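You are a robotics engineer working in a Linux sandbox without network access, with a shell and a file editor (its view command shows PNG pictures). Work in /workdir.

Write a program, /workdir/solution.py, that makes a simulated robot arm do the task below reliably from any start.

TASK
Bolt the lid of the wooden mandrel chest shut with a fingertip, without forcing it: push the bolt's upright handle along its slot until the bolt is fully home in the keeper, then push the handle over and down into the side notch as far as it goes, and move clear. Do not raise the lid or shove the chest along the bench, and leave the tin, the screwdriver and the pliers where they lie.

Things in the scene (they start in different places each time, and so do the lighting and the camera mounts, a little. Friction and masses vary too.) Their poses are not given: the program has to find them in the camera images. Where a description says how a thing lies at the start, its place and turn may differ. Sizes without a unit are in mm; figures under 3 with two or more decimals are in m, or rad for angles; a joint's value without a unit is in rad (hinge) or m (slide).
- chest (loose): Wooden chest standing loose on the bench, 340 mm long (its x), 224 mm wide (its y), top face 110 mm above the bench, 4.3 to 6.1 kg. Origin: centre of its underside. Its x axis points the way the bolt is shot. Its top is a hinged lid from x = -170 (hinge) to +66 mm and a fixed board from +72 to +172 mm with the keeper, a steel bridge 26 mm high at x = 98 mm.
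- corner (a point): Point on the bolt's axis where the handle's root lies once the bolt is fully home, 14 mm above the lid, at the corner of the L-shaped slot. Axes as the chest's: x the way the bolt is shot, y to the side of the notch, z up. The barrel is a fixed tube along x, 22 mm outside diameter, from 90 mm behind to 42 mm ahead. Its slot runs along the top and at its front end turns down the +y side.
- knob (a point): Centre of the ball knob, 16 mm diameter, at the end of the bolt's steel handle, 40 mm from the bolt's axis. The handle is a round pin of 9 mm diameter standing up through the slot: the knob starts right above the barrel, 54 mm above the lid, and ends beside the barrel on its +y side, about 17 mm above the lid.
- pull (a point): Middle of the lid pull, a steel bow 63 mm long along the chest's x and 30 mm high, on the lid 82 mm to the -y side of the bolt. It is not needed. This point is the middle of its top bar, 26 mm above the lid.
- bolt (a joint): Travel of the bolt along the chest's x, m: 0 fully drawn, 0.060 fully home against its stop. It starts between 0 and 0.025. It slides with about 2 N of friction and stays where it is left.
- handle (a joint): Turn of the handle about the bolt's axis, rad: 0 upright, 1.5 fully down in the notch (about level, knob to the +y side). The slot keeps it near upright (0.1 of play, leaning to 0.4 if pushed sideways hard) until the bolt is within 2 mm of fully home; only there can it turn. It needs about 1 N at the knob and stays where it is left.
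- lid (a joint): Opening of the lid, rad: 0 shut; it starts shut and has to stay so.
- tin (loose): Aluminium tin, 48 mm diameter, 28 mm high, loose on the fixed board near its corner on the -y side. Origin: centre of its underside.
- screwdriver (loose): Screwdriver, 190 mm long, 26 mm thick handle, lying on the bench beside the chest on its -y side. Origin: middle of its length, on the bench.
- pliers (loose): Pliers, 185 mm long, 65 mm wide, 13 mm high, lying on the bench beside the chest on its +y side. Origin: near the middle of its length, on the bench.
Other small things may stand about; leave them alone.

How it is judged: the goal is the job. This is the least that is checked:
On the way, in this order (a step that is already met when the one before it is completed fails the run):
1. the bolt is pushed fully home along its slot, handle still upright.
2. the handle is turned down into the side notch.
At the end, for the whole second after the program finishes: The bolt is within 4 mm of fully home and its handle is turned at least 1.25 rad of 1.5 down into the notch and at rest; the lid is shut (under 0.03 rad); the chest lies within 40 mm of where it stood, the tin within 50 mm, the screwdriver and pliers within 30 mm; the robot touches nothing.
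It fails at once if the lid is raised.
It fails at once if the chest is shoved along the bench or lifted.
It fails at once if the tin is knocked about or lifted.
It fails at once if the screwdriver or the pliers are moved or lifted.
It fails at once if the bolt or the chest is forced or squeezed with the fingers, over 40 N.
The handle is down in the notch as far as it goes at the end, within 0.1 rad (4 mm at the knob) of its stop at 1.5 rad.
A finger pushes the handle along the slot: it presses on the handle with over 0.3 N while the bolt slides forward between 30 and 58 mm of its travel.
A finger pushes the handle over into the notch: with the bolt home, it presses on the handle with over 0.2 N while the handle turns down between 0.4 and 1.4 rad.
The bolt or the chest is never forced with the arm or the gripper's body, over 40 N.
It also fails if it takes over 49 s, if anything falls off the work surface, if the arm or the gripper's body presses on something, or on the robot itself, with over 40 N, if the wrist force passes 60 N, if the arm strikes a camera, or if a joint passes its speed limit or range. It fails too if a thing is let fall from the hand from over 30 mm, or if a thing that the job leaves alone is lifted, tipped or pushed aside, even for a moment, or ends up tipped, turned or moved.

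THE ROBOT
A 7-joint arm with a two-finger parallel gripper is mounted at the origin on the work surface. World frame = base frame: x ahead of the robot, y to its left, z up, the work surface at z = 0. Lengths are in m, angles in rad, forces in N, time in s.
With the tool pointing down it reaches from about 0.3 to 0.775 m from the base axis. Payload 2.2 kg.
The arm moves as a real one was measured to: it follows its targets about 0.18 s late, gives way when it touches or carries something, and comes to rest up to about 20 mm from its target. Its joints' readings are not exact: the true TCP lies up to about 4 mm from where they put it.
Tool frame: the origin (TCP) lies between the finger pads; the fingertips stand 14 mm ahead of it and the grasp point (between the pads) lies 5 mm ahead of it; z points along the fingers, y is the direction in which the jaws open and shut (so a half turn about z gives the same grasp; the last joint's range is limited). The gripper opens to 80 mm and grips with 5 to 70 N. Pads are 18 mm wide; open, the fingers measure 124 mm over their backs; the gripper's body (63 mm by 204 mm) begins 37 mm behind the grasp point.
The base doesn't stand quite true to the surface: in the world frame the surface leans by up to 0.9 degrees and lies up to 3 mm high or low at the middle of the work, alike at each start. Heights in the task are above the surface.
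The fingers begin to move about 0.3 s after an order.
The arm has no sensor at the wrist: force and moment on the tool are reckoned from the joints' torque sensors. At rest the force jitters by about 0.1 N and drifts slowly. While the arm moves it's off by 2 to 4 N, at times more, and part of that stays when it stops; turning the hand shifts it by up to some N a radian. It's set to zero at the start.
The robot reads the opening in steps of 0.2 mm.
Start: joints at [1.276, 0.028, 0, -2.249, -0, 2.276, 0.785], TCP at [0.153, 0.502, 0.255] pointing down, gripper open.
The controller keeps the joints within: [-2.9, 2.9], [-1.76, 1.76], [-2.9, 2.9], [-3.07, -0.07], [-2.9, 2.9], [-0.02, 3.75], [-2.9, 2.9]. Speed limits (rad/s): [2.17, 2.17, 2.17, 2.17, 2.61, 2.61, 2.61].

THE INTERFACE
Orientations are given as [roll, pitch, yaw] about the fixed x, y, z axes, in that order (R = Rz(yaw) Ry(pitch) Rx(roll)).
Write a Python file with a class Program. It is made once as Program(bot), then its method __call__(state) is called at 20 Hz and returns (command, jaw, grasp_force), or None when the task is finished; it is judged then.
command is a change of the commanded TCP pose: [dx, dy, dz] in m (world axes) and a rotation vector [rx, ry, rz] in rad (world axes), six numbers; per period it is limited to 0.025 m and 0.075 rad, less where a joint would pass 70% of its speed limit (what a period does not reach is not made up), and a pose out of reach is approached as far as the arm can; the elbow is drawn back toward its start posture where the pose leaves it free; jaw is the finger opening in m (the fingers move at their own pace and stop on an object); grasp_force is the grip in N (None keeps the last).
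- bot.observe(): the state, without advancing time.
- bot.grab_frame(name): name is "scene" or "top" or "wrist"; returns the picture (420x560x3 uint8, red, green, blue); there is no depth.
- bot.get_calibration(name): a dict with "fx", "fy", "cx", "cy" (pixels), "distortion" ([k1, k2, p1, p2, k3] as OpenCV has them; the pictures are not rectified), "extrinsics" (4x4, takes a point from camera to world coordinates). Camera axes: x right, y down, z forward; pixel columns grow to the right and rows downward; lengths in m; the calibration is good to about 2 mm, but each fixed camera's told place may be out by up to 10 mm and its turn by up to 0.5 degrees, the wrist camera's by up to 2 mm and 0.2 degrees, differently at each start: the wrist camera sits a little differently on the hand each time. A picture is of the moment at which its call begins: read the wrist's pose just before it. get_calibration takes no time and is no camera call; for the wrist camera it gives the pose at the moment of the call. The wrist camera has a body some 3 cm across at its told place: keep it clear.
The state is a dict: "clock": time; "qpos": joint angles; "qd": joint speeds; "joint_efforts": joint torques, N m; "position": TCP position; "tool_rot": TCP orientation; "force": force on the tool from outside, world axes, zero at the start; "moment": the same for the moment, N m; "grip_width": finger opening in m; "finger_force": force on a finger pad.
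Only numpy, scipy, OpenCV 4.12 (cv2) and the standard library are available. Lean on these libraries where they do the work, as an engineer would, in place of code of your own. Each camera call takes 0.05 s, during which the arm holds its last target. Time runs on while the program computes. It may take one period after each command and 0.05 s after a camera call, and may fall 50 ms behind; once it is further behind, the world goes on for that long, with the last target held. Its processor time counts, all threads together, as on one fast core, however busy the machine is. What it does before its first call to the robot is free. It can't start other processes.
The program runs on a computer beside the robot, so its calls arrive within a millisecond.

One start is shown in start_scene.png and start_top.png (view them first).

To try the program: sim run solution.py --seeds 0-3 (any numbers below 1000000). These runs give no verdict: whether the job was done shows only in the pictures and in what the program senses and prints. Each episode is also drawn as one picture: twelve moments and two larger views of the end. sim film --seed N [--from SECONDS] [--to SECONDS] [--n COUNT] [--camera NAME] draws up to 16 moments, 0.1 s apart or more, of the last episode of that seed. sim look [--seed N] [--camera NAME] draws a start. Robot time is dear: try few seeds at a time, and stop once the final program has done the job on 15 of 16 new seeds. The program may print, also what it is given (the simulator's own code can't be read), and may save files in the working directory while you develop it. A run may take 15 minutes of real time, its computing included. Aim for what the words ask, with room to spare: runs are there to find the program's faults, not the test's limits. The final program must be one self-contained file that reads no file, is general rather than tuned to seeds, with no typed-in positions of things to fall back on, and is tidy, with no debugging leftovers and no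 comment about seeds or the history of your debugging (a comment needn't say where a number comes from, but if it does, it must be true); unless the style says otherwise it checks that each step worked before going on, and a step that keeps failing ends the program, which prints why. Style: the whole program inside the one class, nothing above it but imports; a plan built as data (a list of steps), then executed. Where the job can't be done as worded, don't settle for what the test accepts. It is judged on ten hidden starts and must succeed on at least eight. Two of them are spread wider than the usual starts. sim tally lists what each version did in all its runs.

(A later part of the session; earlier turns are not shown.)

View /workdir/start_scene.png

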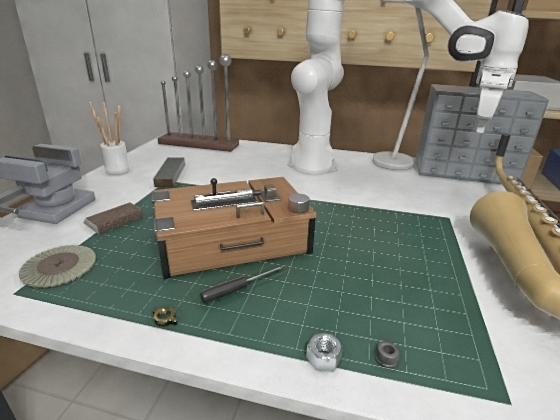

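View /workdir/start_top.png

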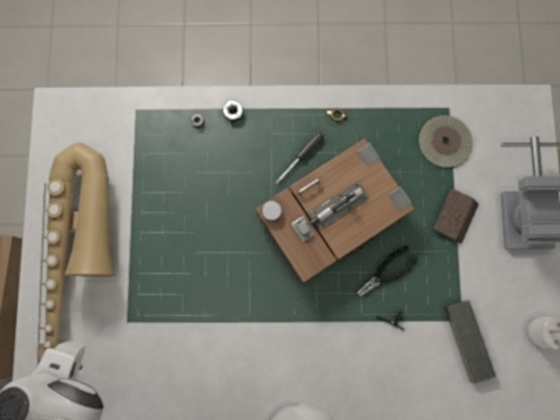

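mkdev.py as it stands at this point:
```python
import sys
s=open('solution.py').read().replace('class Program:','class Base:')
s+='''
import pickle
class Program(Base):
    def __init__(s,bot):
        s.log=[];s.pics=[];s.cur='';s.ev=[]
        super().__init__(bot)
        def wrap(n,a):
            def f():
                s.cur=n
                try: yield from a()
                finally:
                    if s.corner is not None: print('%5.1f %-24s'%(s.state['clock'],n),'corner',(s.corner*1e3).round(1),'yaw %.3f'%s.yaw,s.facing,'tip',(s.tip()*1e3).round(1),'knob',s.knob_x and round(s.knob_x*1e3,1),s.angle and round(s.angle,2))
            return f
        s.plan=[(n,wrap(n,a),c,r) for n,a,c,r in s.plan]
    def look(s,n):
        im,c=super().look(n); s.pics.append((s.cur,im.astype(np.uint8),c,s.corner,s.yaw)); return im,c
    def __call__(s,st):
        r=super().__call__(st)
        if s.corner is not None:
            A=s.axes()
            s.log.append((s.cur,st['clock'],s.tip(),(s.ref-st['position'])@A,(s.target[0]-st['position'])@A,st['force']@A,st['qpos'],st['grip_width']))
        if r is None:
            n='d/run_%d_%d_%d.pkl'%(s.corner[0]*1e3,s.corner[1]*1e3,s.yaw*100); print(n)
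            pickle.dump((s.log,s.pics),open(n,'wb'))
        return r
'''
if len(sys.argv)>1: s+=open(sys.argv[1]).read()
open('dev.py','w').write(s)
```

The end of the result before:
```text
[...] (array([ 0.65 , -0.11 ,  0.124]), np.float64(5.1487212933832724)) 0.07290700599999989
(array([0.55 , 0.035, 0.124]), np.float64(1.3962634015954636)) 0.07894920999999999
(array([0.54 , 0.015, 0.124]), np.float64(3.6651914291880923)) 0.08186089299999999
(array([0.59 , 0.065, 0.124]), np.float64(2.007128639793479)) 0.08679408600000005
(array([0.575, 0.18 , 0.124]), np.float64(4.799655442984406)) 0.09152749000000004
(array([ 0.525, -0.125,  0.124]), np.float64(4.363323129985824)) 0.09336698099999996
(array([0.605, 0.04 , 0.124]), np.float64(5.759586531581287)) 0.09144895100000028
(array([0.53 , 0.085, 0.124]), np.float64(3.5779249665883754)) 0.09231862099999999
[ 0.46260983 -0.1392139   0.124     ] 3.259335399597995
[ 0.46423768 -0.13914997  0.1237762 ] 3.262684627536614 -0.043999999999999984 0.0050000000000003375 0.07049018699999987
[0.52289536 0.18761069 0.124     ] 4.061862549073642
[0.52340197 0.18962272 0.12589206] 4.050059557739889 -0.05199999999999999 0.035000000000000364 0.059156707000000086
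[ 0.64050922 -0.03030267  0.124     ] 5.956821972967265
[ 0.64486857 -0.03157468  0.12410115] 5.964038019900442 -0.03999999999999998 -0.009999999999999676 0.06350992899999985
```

```bash
cd /workdir; python3 mkdev.py; sim run dev.py --seeds 0; cat > lg.py <<'E'
import pickle,sys,numpy as np,cv2
np.set_printoptions(precision=1,suppress=True,linewidth=200,formatter={'float':lambda v:'%6.1f'%v})
log,pics=pickle.load(open(sys.argv[1],'rb'))
a,b,k=map(float,sys.argv[2:5])
for n,t,tip,e,l,f,q,g in log[::int(k)]:
    if a<=t<=b: print(n[:6],'%5.2f'%t,tip*1e3,'ref',e*1e3,'lead',l*1e3,'F',f)
E
python3 lg.py $(ls -t d/run_*|head -1) 5 50 2
```

```text
seed 0: ran (25.7 s)
  peaks (forces smoothed over 0.04 s; joint_speed as a share of its limit): {'wrist_N': 7.05, 'joint_speed': 0.29}
  printed:
      0.6 find the chest           corner [650. -20. 124.] yaw 6.021 1 tip [-615.6  378.9  177.5] knob None None
      4.4 survey the bolt          corner [645.  -32.3 124.1] yaw 5.965 1 tip [-29.4   3.7 192.6] knob -38.5 0.01
      5.8 aim at the knob          corner [643.4 -28.3 124.1] yaw 5.965 1 tip [-62.7  -3.8  64.3] knob -38.5 0.01
     12.1 slide the bolt home      corner [643.4 -28.3 124.1] yaw 5.965 1 tip [-13.5   0.2  30. ] knob 3.5 0.01
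     17.2 tip the handle over      corner [643.4 -28.3 124.1] yaw 5.965 1 tip [ 8.6  3.4 41.2] knob 3.5 0.85
     22.2 press the handle down    corner [643.4 -28.3 124.1] yaw 5.965 1 tip [ 4.8 39.6 10.1] knob 3.5 0.85
     24.4 move clear and inspect   corner [645.4 -31.3 124.1] yaw 5.967 1 tip [-42.5  -8.8 155.1] knob 1.0 1.42
    Bolted: the handle is seen 1.42 rad down in the notch.
    d/run_645_-31_596.pkl
seed 0 drawn, picture: /workdir/pics/film_5_0.png
1 run
aim at  5.00 [ -40.1    2.3  160.6] ref [ -10.1   -1.7  -40.1] lead [ -16.0   -4.2  -48.0] F [   7.3   -6.9   -0.6]
aim at  5.10 [ -46.1    0.9  139.3] ref [  -8.4   -0.5  -36.0] lead [ -13.5   -2.5  -42.7] F [   7.6   -7.2    0.4]
aim at  5.20 [ -52.1   -0.1  118.1] ref [  -6.3    0.3  -30.2] lead [ -10.1   -1.2  -34.3] F [   7.2   -8.4    0.8]
aim at  5.30 [ -57.2   -0.2   99.7] ref [  -4.4    0.4  -24.3] lead [  -6.8   -1.0  -25.7] F [   8.5   -6.7   -0.4]
aim at  5.40 [ -61.1    0.0   85.2] ref [  -2.6   -0.0  -18.1] lead [  -3.8   -1.4  -17.7] F [   8.1   -6.6   -0.4]
aim at  5.50 [ -63.8    0.3   74.5] ref [  -0.7   -0.3  -10.5] lead [  -0.9   -1.9   -8.6] F [   8.4   -7.2   -0.5]
aim at  5.60 [ -65.4    0.2   67.5] ref [   0.9   -0.2   -3.5] lead [   1.6   -1.8    0.0] F [   7.9   -7.1   -0.3]
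aim at  5.70 [ -65.9   -0.1   64.5] ref [   1.4    0.1   -0.5] lead [   2.7   -1.3    4.1] F [   8.2   -7.6   -0.8]
aim at  5.80 [ -65.6   -0.4   64.4] ref [   1.1    0.4   -0.4] lead [   2.5   -0.9    4.1] F [   8.1   -7.3   -0.6]
slide   5.95 [ -62.4   -3.8   64.3] ref [  -0.3    1.4   -0.3] lead [   1.2    0.4    4.0] F [   8.3   -7.3   -0.6]
slide   6.05 [ -62.4   -3.5   64.2] ref [  -2.2    2.6   -0.2] lead [  -1.0    2.0    4.0] F [   8.1   -7.4   -0.4]
slide   6.15 [ -62.5   -2.4   64.2] ref [  -3.0    2.4   -0.2] lead [  -2.5    2.0    4.1] F [   8.4   -7.5   -1.1]
slide   6.25 [ -63.0   -0.5   64.0] ref [  -2.5    0.5   -0.0] lead [  -2.6   -0.6    4.2] F [   8.8   -8.1   -1.5]
slide   6.35 [ -63.6    1.5   64.0] ref [  -1.9   -1.5    0.0] lead [  -2.4   -3.9    4.3] F [   8.9   -7.5   -1.6]
slide   6.45 [ -63.7    2.4   63.9] ref [  -1.8   -2.4    0.1] lead [  -2.8   -5.9    4.5] F [   9.0   -7.6   -1.4]
slide   6.55 [ -63.5    1.6   63.6] ref [  -2.0   -1.6    0.4] lead [  -3.7   -5.3    4.9] F [   8.7   -7.3   -1.2]
slide   6.65 [ -63.3    0.2   63.2] ref [  -2.2   -0.2    0.8] lead [  -4.7   -3.3    5.7] F [   8.6   -6.5   -1.2]
slide   6.75 [ -63.3   -0.8   62.8] ref [  -2.2    0.8    1.2] lead [  -5.3   -1.6    6.7] F [   8.4   -5.8   -1.2]
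slide   6.85 [ -63.8   -0.8   62.8] ref [  -1.7    0.8    1.2] lead [  -5.2   -1.4    7.0] F [   8.4   -5.8   -1.6]
slide   6.95 [ -64.5    0.1   63.3] ref [  -1.0   -0.1    0.7] lead [  -4.5   -2.6    6.6] F [   8.2   -6.2   -1.2]
slide   7.05 [ -65.1    0.9   63.9] ref [  -0.4   -0.9   -3.9] lead [  -3.7   -4.1    1.4] F [   8.2   -6.7   -1.8]
slide   7.15 [ -65.4    1.1   64.0] ref [  -0.1   -1.1   -8.0] lead [  -3.3   -4.6   -4.4] F [   8.0   -6.5   -1.4]
slide   7.25 [ -65.9    0.4   62.5] ref [   0.4   -0.4  -10.5] lead [  -2.5   -3.8   -8.7] F [   8.6   -5.9   -1.6]
slide   7.35 [ -67.1   -0.8   59.6] ref [   1.6    0.8  -11.6] lead [  -0.3   -2.0  -11.3] F [   8.9   -6.4   -0.8]
slide   7.45 [ -68.6   -1.6   56.0] ref [   3.1    1.6  -12.0] lead [   2.8   -0.4  -13.0] F [   9.4   -7.1   -1.1]
slide   7.55 [ -69.2   -1.5   51.6] ref [   3.7    1.5  -11.6] lead [   4.7    0.0  -13.6] F [   9.2   -6.0   -0.3]
slide   7.65 [ -68.8   -0.9   46.5] ref [   3.3    0.9  -10.5] lead [   5.2   -0.6  -12.8] F [   9.6   -5.7   -0.4]
slide   7.75 [ -68.3   -0.4   40.9] ref [   2.8    0.4   -8.9] lead [   5.3   -1.1  -10.7] F [   9.5   -5.2   -0.9]
slide   7.85 [ -67.9   -0.4   35.5] ref [   2.4    0.4   -5.5] lead [   5.5   -1.1   -6.6] F [   9.7   -5.1   -0.3]
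slide   7.95 [ -67.6   -0.6   31.1] ref [   2.1    0.6   -1.1] lead [   5.6   -0.6   -0.7] F [   9.4   -5.4   -0.5]
slide   8.05 [ -67.5   -0.8   28.3] ref [   2.0    0.8    1.7] lead [   6.1    0.0    3.6] F [   9.6   -5.1   -0.2]
slide   8.15 [ -67.5   -0.9   28.0] ref [   2.0    0.9    2.0] lead [   6.7    0.4    4.8] F [   9.6   -5.0    0.2]
slide   8.25 [ -67.4   -0.7   28.1] ref [   1.9    0.7    1.9] lead [   7.1    0.3    5.1] F [   9.3   -5.5    0.1]
slide   8.35 [ -67.0   -0.3   28.5] ref [   1.5    0.3    1.5] lead [   7.0   -0.1    5.0] F [   9.2   -5.9    0.1]
slide   8.45 [ -66.4   -0.0   29.1] ref [   0.9    0.0    0.9] lead [   6.4   -0.5    4.5] F [   8.8   -5.8   -0.1]
slide   8.55 [ -65.9    0.1   29.5] ref [   2.6   -0.1    0.5] lead [   8.3   -0.7    4.0] F [   8.8   -5.7   -0.5]
slide   8.65 [ -65.6   -0.0   29.7] ref [   4.4    0.0    0.3] lead [  10.8   -0.5    3.7] F [   8.6   -5.9   -0.7]
slide   8.75 [ -64.6   -0.2   30.5] ref [   5.7    0.2   -0.5] lead [  12.9   -0.2    2.5] F [   8.5   -5.5   -1.3]
slide   8.85 [ -62.8   -0.4   31.9] ref [   6.0    0.4   -1.9] lead [  14.0    0.2    0.0] F [   8.0   -5.5   -1.1]
slide   8.95 [ -60.3   -0.4   32.8] ref [   5.7    0.4   -2.8] lead [  14.0    0.4   -2.2] F [   7.3   -6.3   -0.7]
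slide   9.05 [ -57.6   -0.4   32.6] ref [   5.2    0.4   -2.6] lead [  13.5    0.4   -2.6] F [   6.9   -7.2   -0.7]
slide   9.15 [ -55.0   -0.2   31.2] ref [   4.8    0.2   -1.2] lead [  12.9    0.1   -1.1] F [   6.9   -7.0   -0.1]
slide   9.25 [ -52.8    0.1   29.9] ref [   4.8   -0.1    0.1] lead [  13.0   -0.3    0.8] F [   5.0   -7.8    2.4]
slide   9.35 [ -51.4    0.2   29.8] ref [   5.5   -0.2    0.2] lead [  14.4   -0.5    1.0] F [   5.4   -7.2    1.3]
slide   9.45 [ -50.1    0.2   29.9] ref [   6.4   -0.2    0.1] lead [  16.3   -0.6    1.0] F [   4.6   -7.4    0.7]
slide   9.55 [ -48.1    0.3   29.9] ref [   6.6   -0.3    0.1] lead [  17.3   -0.7    1.0] F [   5.0   -7.5    0.1]
slide   9.65 [ -45.5    0.3   29.9] ref [   6.1   -0.3    0.1] lead [  17.1   -0.9    1.0] F [   4.7   -8.2    0.4]
slide   9.75 [ -42.5    0.4   29.9] ref [   5.4   -0.4    0.1] lead [  16.4   -1.2    1.1] F [   5.2   -8.6    0.2]
slide   9.85 [ -39.7    0.5   29.9] ref [   4.7   -0.5    0.1] lead [  15.5   -1.4    1.1] F [   5.6   -8.2    0.9]
slide   9.95 [ -37.2    0.6   29.9] ref [   4.4   -0.6    0.1] lead [  15.1   -1.7    1.2] F [   5.4   -8.7    1.5]
slide  10.05 [ -35.0    0.6   29.9] ref [   4.4   -0.6    0.1] lead [  15.1   -2.0    1.2] F [   4.6   -8.6    1.1]
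slide  10.15 [ -33.0    0.7   29.9] ref [   4.5   -0.7    0.1] lead [  15.3   -2.3    1.3] F [   5.3   -7.6    1.5]
slide  10.25 [ -30.9    0.7   29.9] ref [   4.6   -0.7    0.1] lead [  15.6   -2.5    1.3] F [   5.3   -8.0    1.0]
slide  10.35 [ -28.8    0.8   29.9] ref [   4.7   -0.8    0.1] lead [  15.7   -2.9    1.3] F [   5.3   -8.1    1.1]
slide  10.45 [ -26.6    0.8   29.9] ref [   4.1   -0.8    0.1] lead [  15.0   -3.2    1.4] F [   5.1   -7.2    0.8]
slide  10.55 [ -24.3    0.9   29.8] ref [   2.8   -0.9    0.2] lead [  13.7   -3.5    1.5] F [   4.8   -6.9    0.8]
slide  10.65 [ -22.4    0.9   29.8] ref [   1.9   -0.9    0.2] lead [  12.8   -3.8    1.5] F [   5.4   -7.0    1.2]
slide  10.75 [ -20.9    0.8   29.8] ref [   1.4   -0.8    0.2] lead [  12.3   -3.8    1.6] F [   5.1   -6.9    1.3]
slide  10.85 [ -19.8    0.6   29.8] ref [   1.3   -0.6    0.2] lead [  12.2   -3.7    1.6] F [   4.9   -6.6    1.6]
slide  10.95 [ -18.8    0.4   29.8] ref [   1.3   -0.4    0.2] lead [  12.2   -3.6    1.7] F [   4.9   -6.5    1.1]
slide  11.05 [ -17.8    0.3   29.8] ref [   1.3   -0.3    0.2] lead [  12.3   -3.6    1.7] F [   5.1   -6.5    0.8]
slide  11.15 [ -16.9    0.3   29.8] ref [   1.4   -0.3    0.2] lead [  12.3   -3.7    1.8] F [   4.6   -6.8    0.4]
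slide  11.25 [ -15.9    0.3   29.8] ref [   1.4   -0.3    0.2] lead [  12.3   -3.7    1.8] F [   4.4   -7.0    0.2]
slide  11.35 [ -14.9    0.3   29.8] ref [   1.4   -0.3    0.2] lead [  12.3   -3.8    1.9] F [   3.9   -7.0   -0.2]
slide  11.45 [ -13.9    0.2   29.8] ref [   1.4   -0.2    0.2] lead [  12.4   -3.8    1.9] F [   3.3   -7.1    0.1]
slide  11.55 [ -13.9    0.2   29.9] ref [   2.4   -0.2    0.1] lead [  13.3   -3.8    1.9] F [   3.1   -6.9   -0.3]
slide  11.65 [ -13.8    0.2   29.9] ref [   3.3   -0.2    0.1] lead [  14.2   -3.9    2.0] F [   2.2   -7.0    0.4]
slide  11.75 [ -13.7    0.2   29.9] ref [   4.2   -0.2    0.1] lead [  15.2   -3.9    2.0] F [   2.0   -7.1    0.3]
slide  11.85 [ -13.7    0.2   29.9] ref [   5.2   -0.2    0.1] lead [  16.1   -4.0    2.0] F [   1.5   -7.1    0.3]
slide  11.95 [ -13.6    0.2   29.9] ref [   6.1   -0.2    0.1] lead [  17.0   -4.0    2.0] F [   1.2   -7.0    0.3]
slide  12.05 [ -13.5    0.2   30.0] ref [   7.0   -0.2    0.0] lead [  18.0   -4.0    1.9] F [   0.5   -7.2    0.4]
tip th 12.15 [ -13.5    0.2   30.0] ref [  -3.6   -0.1    0.0] lead [   7.0   -3.9    1.9] F [   0.1   -7.2    0.5]
tip th 12.25 [ -13.5    0.2   29.9] ref [  -7.2   -0.2    0.0] lead [   2.0   -4.1    1.9] F [   0.5   -7.9    0.8]
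tip th 12.35 [ -13.7    0.2   29.8] ref [  -8.8   -2.3    0.2] lead [  -2.0   -6.3    2.2] F [   1.5   -7.8    2.3]
tip th 12.45 [ -14.0    0.2   29.7] ref [  -8.5   -6.4    0.3] lead [  -4.2  -11.3    2.4] F [   5.0   -7.0    0.9]
tip th 12.55 [ -14.2   -0.6   29.1] ref [  -8.3   -9.8    0.9] lead [  -6.4  -16.6    3.6] F [   7.2   -5.9    0.0]
tip th 12.65 [ -14.7   -3.8   27.4] ref [  -7.8  -10.7    2.6] lead [  -8.1  -18.6    6.8] F [   8.2   -5.2   -0.4]
tip th 12.75 [ -15.8   -9.5   26.0] ref [  -6.7   -9.1    4.0] lead [  -8.6  -16.6   10.0] F [   8.2   -4.8   -0.4]
tip th 12.85 [ -17.2  -15.9   26.3] ref [  -5.2   -6.9    3.7] lead [  -8.1  -13.0   10.8] F [   9.1   -4.8   -0.9]
tip th 12.95 [ -18.8  -21.1   28.1] ref [  -3.7   -5.8    1.9] lead [  -7.0  -10.7    8.7] F [   9.6   -6.3   -1.0]
tip th 13.05 [ -20.2  -24.5   30.4] ref [  -2.3   -6.5   -0.4] lead [  -5.7  -11.1    5.4] F [  10.0   -6.1   -0.9]
tip th 13.15 [ -21.4  -27.0   31.7] ref [   2.6   -4.0   -3.3] lead [  -0.3   -8.9    1.3] F [  10.0   -5.5   -0.7]
tip th 13.25 [ -21.9  -29.6   31.5] ref [   6.8   -1.4   -4.6] lead [   5.4   -5.8   -1.1] F [   9.0   -6.1   -0.6]
tip th 13.35 [ -21.5  -31.7   31.1] ref [  10.1    0.7   -5.7] lead [  10.9   -2.6   -3.5] F [   8.5   -6.7   -0.2]
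tip th 13.45 [ -20.8  -32.9   31.0] ref [  13.1    1.9   -7.1] lead [  16.9   -0.3   -6.7] F [   7.3   -6.5    0.1]
tip th 13.55 [ -19.8  -33.1   29.6] ref [  15.8    2.1   -7.2] lead [  23.2    0.7   -8.1] F [   6.5   -6.6    0.4]
tip th 13.65 [ -16.5  -32.5   27.2] ref [  16.1    1.5   -6.5] lead [  26.3    0.2   -8.0] F [   6.6   -8.6   -0.3]
tip th 13.75 [ -10.5  -31.6   24.4] ref [  12.0    0.6   -4.4] lead [  23.2   -1.0   -6.0] F [   8.0   -7.5   -0.4]
tip th 13.85 [  -3.5  -31.1   21.2] ref [   5.0    0.1   -1.2] lead [  14.9   -1.7   -1.8] F [   7.3   -7.0    0.6]
tip th 13.95 [   1.7  -31.2   18.1] ref [  -0.2    0.2    1.9] lead [   7.4   -1.4    3.0] F [   5.9   -6.8    0.4]
tip th 14.05 [   3.8  -31.6   16.5] ref [  -2.3    0.6    3.5] lead [   3.8   -0.6    6.5] F [   6.1   -6.2    0.3]
tip th 14.15 [   4.0  -31.5   16.6] ref [  -2.5    0.5    3.4] lead [   2.7   -0.7    7.4] F [   5.7   -6.2    0.5]
tip th 14.25 [   4.1  -30.7   16.8] ref [  -2.6   -0.3    3.2] lead [   1.9   -1.9    8.0] F [   5.9   -6.6    0.5]
tip th 14.35 [   4.0  -30.1   16.9] ref [  -2.5   -0.9    3.1] lead [   1.2   -3.1    8.8] F [   6.1   -6.9    0.2]
tip th 14.45 [   4.0  -29.9   16.9] ref [  -2.5   -1.1    3.1] lead [   0.5   -3.6    9.7] F [   6.2   -7.1    0.1]
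tip th 14.55 [   4.1  -30.1   17.3] ref [  -2.6   -0.9    2.7] lead [  -0.5   -3.7    9.9] F [   6.0   -7.2   -0.1]
tip th 14.65 [   4.4  -30.4   18.1] ref [  -2.9   -0.6    1.9] lead [  -1.8   -3.5    9.3] F [   6.4   -7.0   -0.9]
tip th 14.75 [   4.7  -30.5   19.0] ref [  -3.2   -0.5    1.0] lead [  -3.2   -3.4    8.3] F [   6.4   -6.9   -1.3]
tip th 14.85 [   4.8  -30.5   19.7] ref [  -3.3   -0.5    0.3] lead [  -4.3   -3.5    7.5] F [   6.7   -6.9   -1.2]
tip th 14.95 [   4.6  -30.4   19.9] ref [  -3.0    0.5    0.1] lead [  -4.9   -2.9    7.1] F [   6.9   -6.9   -1.4]
tip th 15.05 [   4.4  -30.2   19.9] ref [  -2.5    2.5    0.1] lead [  -5.1   -0.6    7.2] F [   7.0   -7.1   -1.1]
tip th 15.15 [   4.1  -29.6   19.8] ref [  -1.9    4.1    0.2] lead [  -4.9    1.7    7.4] F [   6.7   -7.7   -1.0]
tip th 15.25 [   3.5  -28.1   19.7] ref [  -1.0    4.8    0.3] lead [  -4.2    2.8    7.6] F [   7.4   -8.1   -0.3]
tip th 15.35 [   2.8  -26.0   19.6] ref [  -0.1    4.8    0.4] lead [  -3.0    2.9    7.9] F [   7.7   -8.5   -0.6]
tip th 15.45 [   2.1  -23.8   19.5] ref [   0.9    4.8    0.5] lead [  -1.5    3.0    8.1] F [   7.6   -8.6   -0.9]
tip th 15.55 [   1.5  -22.1   19.5] ref [   1.7    5.3    0.5] lead [  -0.0    4.0    8.3] F [   8.2   -9.9   -0.9]
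tip th 15.65 [   1.4  -21.3   19.7] ref [   2.1    6.8    0.3] lead [   1.0    6.8    8.1] F [   8.7   -9.8   -1.2]
tip th 15.75 [   1.2  -20.1   20.1] ref [   2.5    7.8   -0.1] lead [   2.2    9.2    7.6] F [   8.7   -9.4   -1.3]
tip th 15.85 [   1.0  -17.9   20.8] ref [   3.1    7.8   -0.8] lead [   3.8   10.2    6.3] F [   7.5   -9.6   -1.6]
tip th 15.95 [   0.8  -14.9   21.9] ref [   3.6    7.0   -1.9] lead [   5.4    9.9    4.2] F [   7.2   -8.3   -2.1]
tip th 16.05 [   0.6  -11.8   23.0] ref [   4.0    6.0   -3.0] lead [   7.1    9.1    1.7] F [   7.2   -8.3   -1.9]
tip th 16.15 [   0.6   -9.1   23.7] ref [   4.2    5.5   -3.7] lead [   8.5    8.6   -0.4] F [   6.6   -8.2   -1.9]
tip th 16.25 [   1.0   -6.7   23.5] ref [   4.1    5.4   -3.5] lead [   9.4    8.7   -1.2] F [   6.1   -8.6   -0.0]
tip th 16.35 [   1.5   -4.7   22.8] ref [   3.8    5.6   -2.8] lead [  10.0    9.3   -1.1] F [   4.7   -9.3    0.9]
tip th 16.45 [   2.5   -2.7   22.2] ref [   3.0    4.6   -2.2] lead [   9.7    8.9   -0.8] F [   5.4   -8.8    0.2]
tip th 16.55 [   3.6   -0.3   21.4] ref [   1.9    2.3   -1.4] lead [   8.7    6.3   -0.1] F [   6.0   -8.2   -0.1]
tip th 16.65 [   4.5    1.8   20.5] ref [   0.9    0.1    0.3] lead [   7.6    3.3    1.8] F [   5.6   -7.7   -0.3]
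tip th 16.75 [   5.2    2.9   19.9] ref [  -0.0   -1.6    6.0] lead [   6.4    0.7    8.4] F [   5.3   -7.6   -0.4]
tip th 16.85 [   5.7    3.0   20.2] ref [  -1.0   -2.8   13.6] lead [   5.1   -1.1   18.3] F [   6.0   -7.3   -1.3]
tip th 16.95 [   7.0    3.4   22.2] ref [  -2.9   -4.3   20.1] lead [   1.8   -3.9   28.4] F [   6.9   -7.3   -2.8]
tip th 17.05 [   8.6    3.9   27.0] ref [  -4.9   -5.6   22.2] lead [  -2.3   -7.0   34.1] F [   7.6   -6.3   -2.1]
tip th 17.15 [   8.9    3.9   35.7] ref [  -5.4   -5.9   16.3] lead [  -4.5   -9.0   29.3] F [   7.7   -6.3   -2.2]
press  17.25 [   8.3    2.8   47.0] ref [  -4.8   -1.0    5.0] lead [  -5.1   -4.9   14.9] F [   7.5   -7.1   -2.5]
press  17.35 [   8.0    1.6   56.7] ref [  -4.5    7.3   -4.7] lead [  -6.0    4.6   -0.4] F [   8.4   -7.8   -1.6]
press  17.45 [   7.9    1.9   60.3] ref [  -4.4   10.9   -8.3] lead [  -7.2   10.8   -8.0] F [   8.8   -9.3   -1.6]
press  17.55 [   5.8    4.5   58.2] ref [  -2.3    8.3   -6.2] lead [  -5.0    9.9   -6.9] F [   8.9  -10.3   -2.0]
press  17.65 [   2.6    9.7   54.6] ref [   0.9    3.1   -2.6] lead [  -0.1    3.5   -2.5] F [   8.0  -10.1   -3.3]
press  17.75 [   0.5   14.2   51.7] ref [   3.0   -1.4    0.3] lead [   3.7   -3.3    1.7] F [   6.6   -8.1   -2.2]
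press  17.85 [  -0.1   15.3   50.6] ref [   3.6   -2.6    1.4] lead [   5.7   -5.8    3.8] F [   6.7   -7.9   -2.0]
press  17.95 [   0.1   14.6   50.6] ref [   3.4   -1.9    1.4] lead [   6.5   -5.3    4.2] F [   6.9   -7.5   -1.9]
press  18.05 [   0.5   13.6   50.6] ref [   3.1   -0.8    1.4] lead [   6.9   -4.0    4.6] F [   7.3   -6.8   -1.3]
press  18.15 [   0.8   12.7   50.6] ref [   2.7    0.1    1.4] lead [   7.3   -2.7    5.0] F [   7.3   -6.4   -1.6]
press  18.25 [   1.1   12.4   50.9] ref [   2.4    0.4    1.1] lead [   7.5   -2.1    5.0] F [   6.9   -6.7   -1.9]
press  18.35 [   1.6   12.5   51.4] ref [   1.9    0.3    0.6] lead [   7.4   -2.2    4.4] F [   7.1   -7.3   -2.3]
press  18.45 [   2.1   12.6   52.0] ref [   1.4    0.2    0.0] lead [   7.2   -2.3    3.6] F [   7.1   -7.5   -1.9]
press  18.55 [   2.4   12.7   52.3] ref [   1.1    0.1   -1.4] lead [   7.1   -2.4    1.9] F [   7.2   -7.4   -1.7]
press  18.65 [   2.4   12.7   52.4] ref [   1.1    0.1   -3.8] lead [   7.3   -2.4   -1.1] F [   7.1   -7.4   -1.9]
press  18.75 [   2.4   12.7   52.4] ref [   1.1    0.1   -5.9] lead [   7.6   -2.3   -4.7] F [   7.1   -7.4   -1.9]
press  18.85 [   2.3   12.6   51.6] ref [   1.2    0.2   -7.4] lead [   8.2   -2.2   -7.6] F [   7.5   -7.6   -1.3]
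press  18.95 [   2.4   12.6   49.4] ref [   1.1    1.2   -6.8] lead [   8.3   -1.1   -7.9] F [   8.7   -7.9   -0.8]
press  19.05 [   2.9   12.7   45.9] ref [   0.6    3.3   -4.3] lead [   7.9    1.5   -5.1] F [   9.4   -8.0   -0.4]
press  19.15 [   3.2   12.8   42.1] ref [   0.3    5.3   -1.8] lead [   7.5    4.7   -1.3] F [   9.2   -7.5   -0.4]
press  19.25 [   3.4   12.9   39.5] ref [   0.1    7.2   -0.5] lead [   7.3    8.3    1.2] F [   8.7   -6.9   -0.2]
press  19.35 [   3.2   14.2   38.7] ref [   0.3    8.0   -0.9] lead [   7.6   10.7    1.1] F [   8.3   -8.1   -1.1]
press  19.45 [   3.0   17.1   39.0] ref [   0.5    7.0   -2.7] lead [   8.0   10.1   -1.4] F [   8.7   -8.2   -1.5]
press  19.55 [   2.7   21.0   39.3] ref [   0.8    4.9   -4.5] lead [   8.6    7.6   -4.3] F [   9.0   -7.2   -1.0]
press  19.65 [   2.5   24.4   38.4] ref [   1.0    3.3   -5.1] lead [   9.3    5.2   -5.9] F [   8.9   -6.5    0.2]
press  19.75 [   2.6   26.6   36.4] ref [   0.9    2.8   -4.8] lead [   9.4    4.3   -5.8] F [   7.5   -5.9    2.6]
press  19.85 [   2.5   28.5   34.9] ref [   1.0    2.4   -5.0] lead [   9.8    3.6   -6.6] F [   7.6   -6.4    2.2]
press  19.95 [   2.5   30.0   33.5] ref [   1.0    2.4   -5.3] lead [  10.2    3.4   -7.5] F [   7.2   -6.2    2.7]
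press  20.05 [   2.5   31.6   31.9] ref [   1.1    2.2   -5.5] lead [  10.5    2.9   -8.3] F [   6.8   -5.3    3.2]
press  20.15 [   2.4   33.4   29.9] ref [   1.1    1.7   -5.4] lead [  10.9    2.0   -8.7] F [   6.7   -4.6    3.3]
press  20.25 [   2.4   35.2   27.7] ref [   1.1    1.2   -5.0] lead [  11.2    0.8   -8.5] F [   6.8   -4.9    2.6]
press  20.35 [   2.9   36.5   25.2] ref [   0.6    0.9   -4.5] lead [  10.8    0.1   -8.0] F [   7.2   -5.6    2.6]
press  20.45 [   3.6   37.2   22.7] ref [  -0.1    1.2   -3.9] lead [   9.7    0.3   -7.2] F [   8.1   -5.5    1.9]
press  20.55 [   4.4   37.5   20.2] ref [  -0.9    1.9   -3.4] lead [   8.3    1.3   -6.3] F [   9.3   -5.6    1.6]
press  20.65 [   4.7   37.7   17.8] ref [  -1.2    1.7   -2.0] lead [   7.4    1.6   -5.1] F [   9.5   -5.3    1.2]
press  20.75 [   4.7   38.3   15.7] ref [  -1.2    1.2   -1.0] lead [   7.1    1.2   -4.1] F [   9.5   -5.3    1.7]
press  20.85 [   4.7   38.9   14.2] ref [  -1.2    0.5   -0.4] lead [   6.8    0.4   -3.6] F [   9.5   -5.8    1.8]
press  20.95 [   4.6   39.2   13.1] ref [  -1.1    0.2   -0.3] lead [   6.5   -0.0   -3.4] F [   9.1   -5.6    1.3]
press  21.05 [   4.6   39.3   12.2] ref [  -1.1    0.1   -0.4] lead [   6.2   -0.1   -3.5] F [   8.9   -5.8    1.4]
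press  21.15 [   4.6   39.3   11.3] ref [  -1.1    0.1   -0.6] lead [   5.9   -0.1   -3.7] F [   9.0   -5.7    1.6]
press  21.25 [   4.7   39.4   10.7] ref [  -1.2    0.0   -1.0] lead [   5.4   -0.2   -4.1] F [   8.3   -5.8    3.6]
press  21.35 [   4.7   39.4   10.7] ref [  -1.2    0.0   -2.0] lead [   5.1   -0.2   -5.1] F [   8.1   -5.9    3.6]
press  21.45 [   4.7   39.4   10.7] ref [  -1.2    0.0   -3.0] lead [   4.7   -0.2   -6.1] F [   8.1   -5.8    3.6]
press  21.55 [   4.7   39.4   10.6] ref [  -1.2   -0.0   -3.9] lead [   4.3   -0.2   -7.0] F [   7.8   -5.9    4.1]
press  21.65 [   4.7   39.5   10.6] ref [  -1.2   -0.0   -4.8] lead [   3.9   -0.3   -7.9] F [   7.7   -6.0    4.4]
press  21.75 [   4.7   39.5   10.5] ref [  -1.2   -0.1   -5.7] lead [   3.6   -0.3   -8.8] F [   7.6   -6.0    4.9]
press  21.85 [   4.8   39.5   10.4] ref [  -1.2   -0.1   -6.6] lead [   3.2   -0.4   -9.8] F [   7.5   -6.1    5.5]
press  21.95 [   4.8   39.5   10.3] ref [  -1.3   -0.1   -7.6] lead [   2.8   -0.4  -10.7] F [   7.2   -6.3    5.9]
press  22.05 [   4.8   39.5   10.3] ref [  -1.3   -0.1   -8.5] lead [   2.4   -0.5  -11.6] F [   6.9   -6.4    6.6]
press  22.15 [   4.8   39.6   10.2] ref [  -1.3   -0.1   -9.4] lead [   2.0   -0.5  -12.6] F [   6.7   -6.5    6.9]
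move c 22.25 [   4.8   39.6   10.1] ref [   0.0    0.0    0.9] lead [   3.7   -0.4   -2.2] F [   6.5   -6.7    7.4]
move c 22.35 [   4.8   39.6   10.1] ref [  -0.0   -0.0    7.3] lead [   3.7   -0.4    4.9] F [   6.4   -6.6    7.7]
move c 22.45 [   4.9   39.6   10.5] ref [  -0.1   -0.0   17.3] lead [   3.5   -0.5   17.7] F [   6.5   -6.5    4.1]
move c 22.55 [   5.3   39.7   11.6] ref [  -0.5   -0.1   28.5] lead [   2.9   -0.6   34.7] F [   8.6   -6.2   -0.7]
move c 22.65 [   6.9   40.2   16.3] ref [  -2.1   -0.7   35.5] lead [  -0.0   -1.6   48.3] F [   8.6   -6.7   -3.0]
move c 22.75 [   8.2   40.7   28.0] ref [  -3.4   -1.1   32.4] lead [  -3.0   -2.6   48.7] F [   9.4   -6.0   -4.1]
move c 22.85 [   8.5   40.8   45.8] ref [  -3.7   -1.3   18.0] lead [  -4.5   -3.2   32.0] F [   8.2   -5.5   -1.6]
move c 22.95 [   7.5   40.5   63.7] ref [  -3.9   -2.5    3.2] lead [  -5.1   -4.6   10.0] F [   8.3   -6.4   -0.5]
move c 23.05 [   6.6   40.3   74.6] ref [  -6.1   -6.4    0.3] lead [  -8.1   -9.3    0.8] F [   8.4   -8.6    0.6]
move c 23.15 [   6.2   40.0   76.0] ref [ -10.3  -12.2   10.6] lead [ -14.3  -17.5   11.1] F [   9.8   -8.0   -0.6]
move c 23.25 [   4.1   37.8   73.2] ref [ -13.7  -17.2   27.4] lead [ -19.9  -25.3   34.6] F [   8.4   -6.9    0.1]
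move c 23.35 [   1.4   32.7   75.1] ref [ -17.0  -19.9   40.7] lead [ -26.0  -30.3   56.7] F [   8.9   -5.8   -2.5]
move c 23.45 [  -2.7   24.7   87.8] ref [ -18.6  -19.5   42.7] lead [ -30.5  -31.1   63.7] F [   8.0   -5.9   -3.0]
move c 23.55 [  -8.8   14.9  110.9] ref [ -17.7  -16.4   32.6] lead [ -31.4  -27.7   51.5] F [   9.6   -6.7   -1.9]
move c 23.65 [ -17.0    5.1  137.3] ref [ -13.5  -11.7   16.3] lead [ -27.2  -21.6   27.3] F [   8.2   -9.1   -0.4]
move c 23.75 [ -26.0   -3.2  157.9] ref [  -6.7   -6.4    1.3] lead [ -18.3  -14.3    3.2] F [   8.0   -7.9   -0.5]
move c 23.85 [ -33.7   -8.5  167.4] ref [   0.7   -1.5   -7.4] lead [  -7.6   -7.6  -11.8] F [   9.2   -7.3   -0.8]
move c 23.95 [ -39.0  -11.0  166.3] ref [   6.0    1.0   -6.3] lead [   1.8   -3.9  -12.0] F [   8.3   -6.8   -0.8]
move c 24.05 [ -41.7  -11.8  160.4] ref [   8.7    1.8   -0.4] lead [   8.3   -2.3   -3.6] F [   9.0   -7.1   -2.4]
move c 24.15 [ -41.8  -11.8  155.9] ref [   8.8    1.8    4.1] lead [  11.0   -1.7    4.2] F [   9.3   -6.7   -1.5]
move c 24.25 [ -41.4  -11.7  153.7] ref [   8.4    1.7    6.3] lead [  12.9   -1.4    9.3] F [   9.5   -7.0   -1.3]
move c 24.35 [ -42.5   -8.8  155.1] ref [   6.7    1.2    4.9] lead [  12.0   -1.8    8.7] F [   9.6   -7.8   -2.0]
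```

View /workdir/pics/film_5_0.png

```bash
cd /workdir; sim film --seed 0 --from 11 --to 23 --n 16 --camera wrist
```

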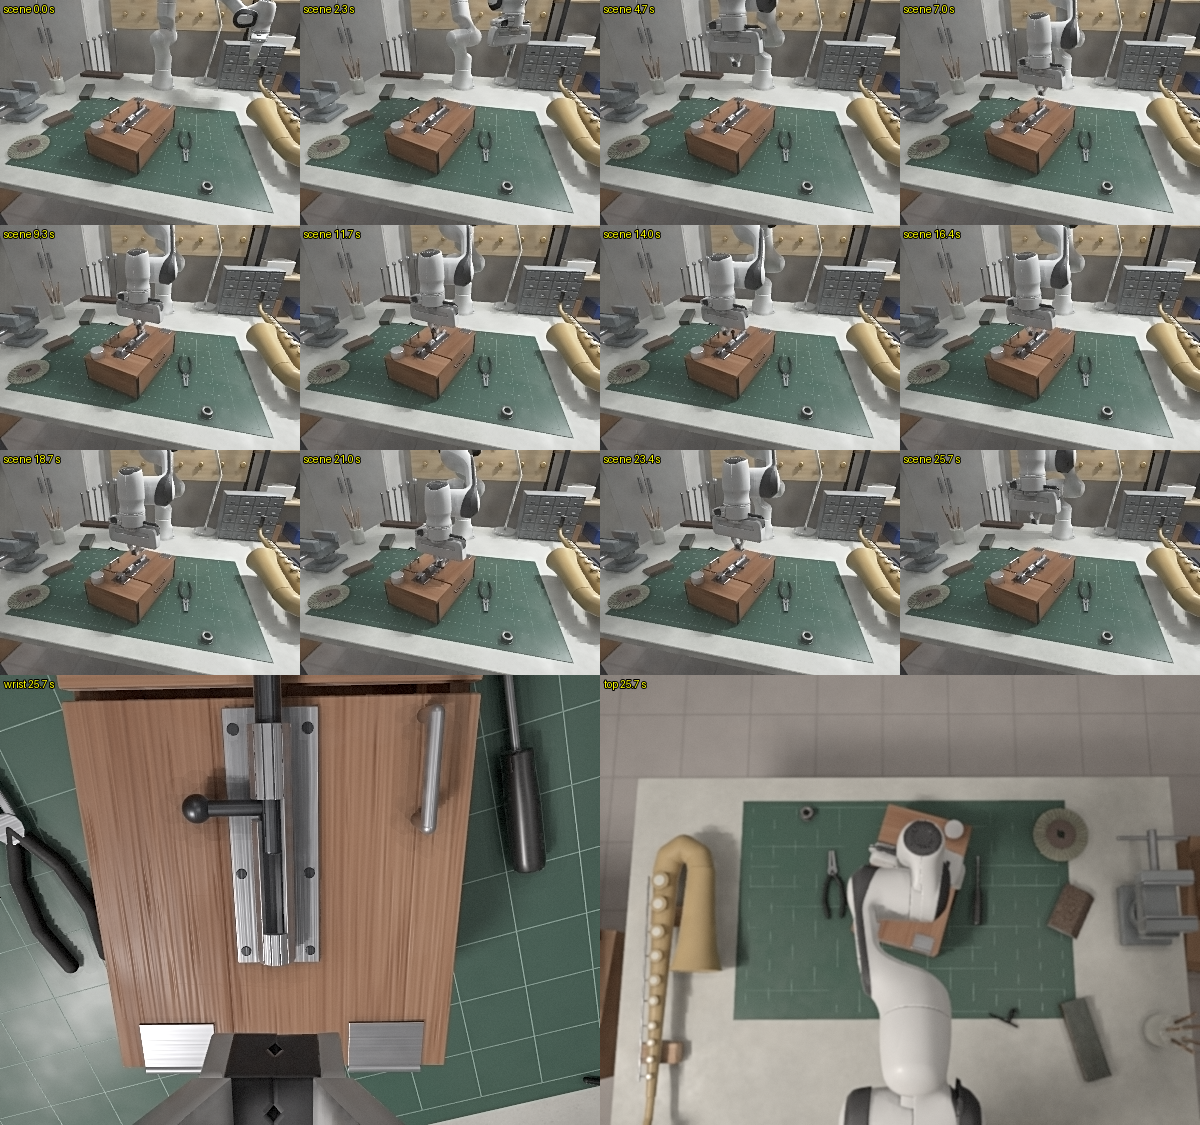

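```text
picture: /workdir/pics/part_0_0.png
```

View /workdir/pics/part_0_0.png

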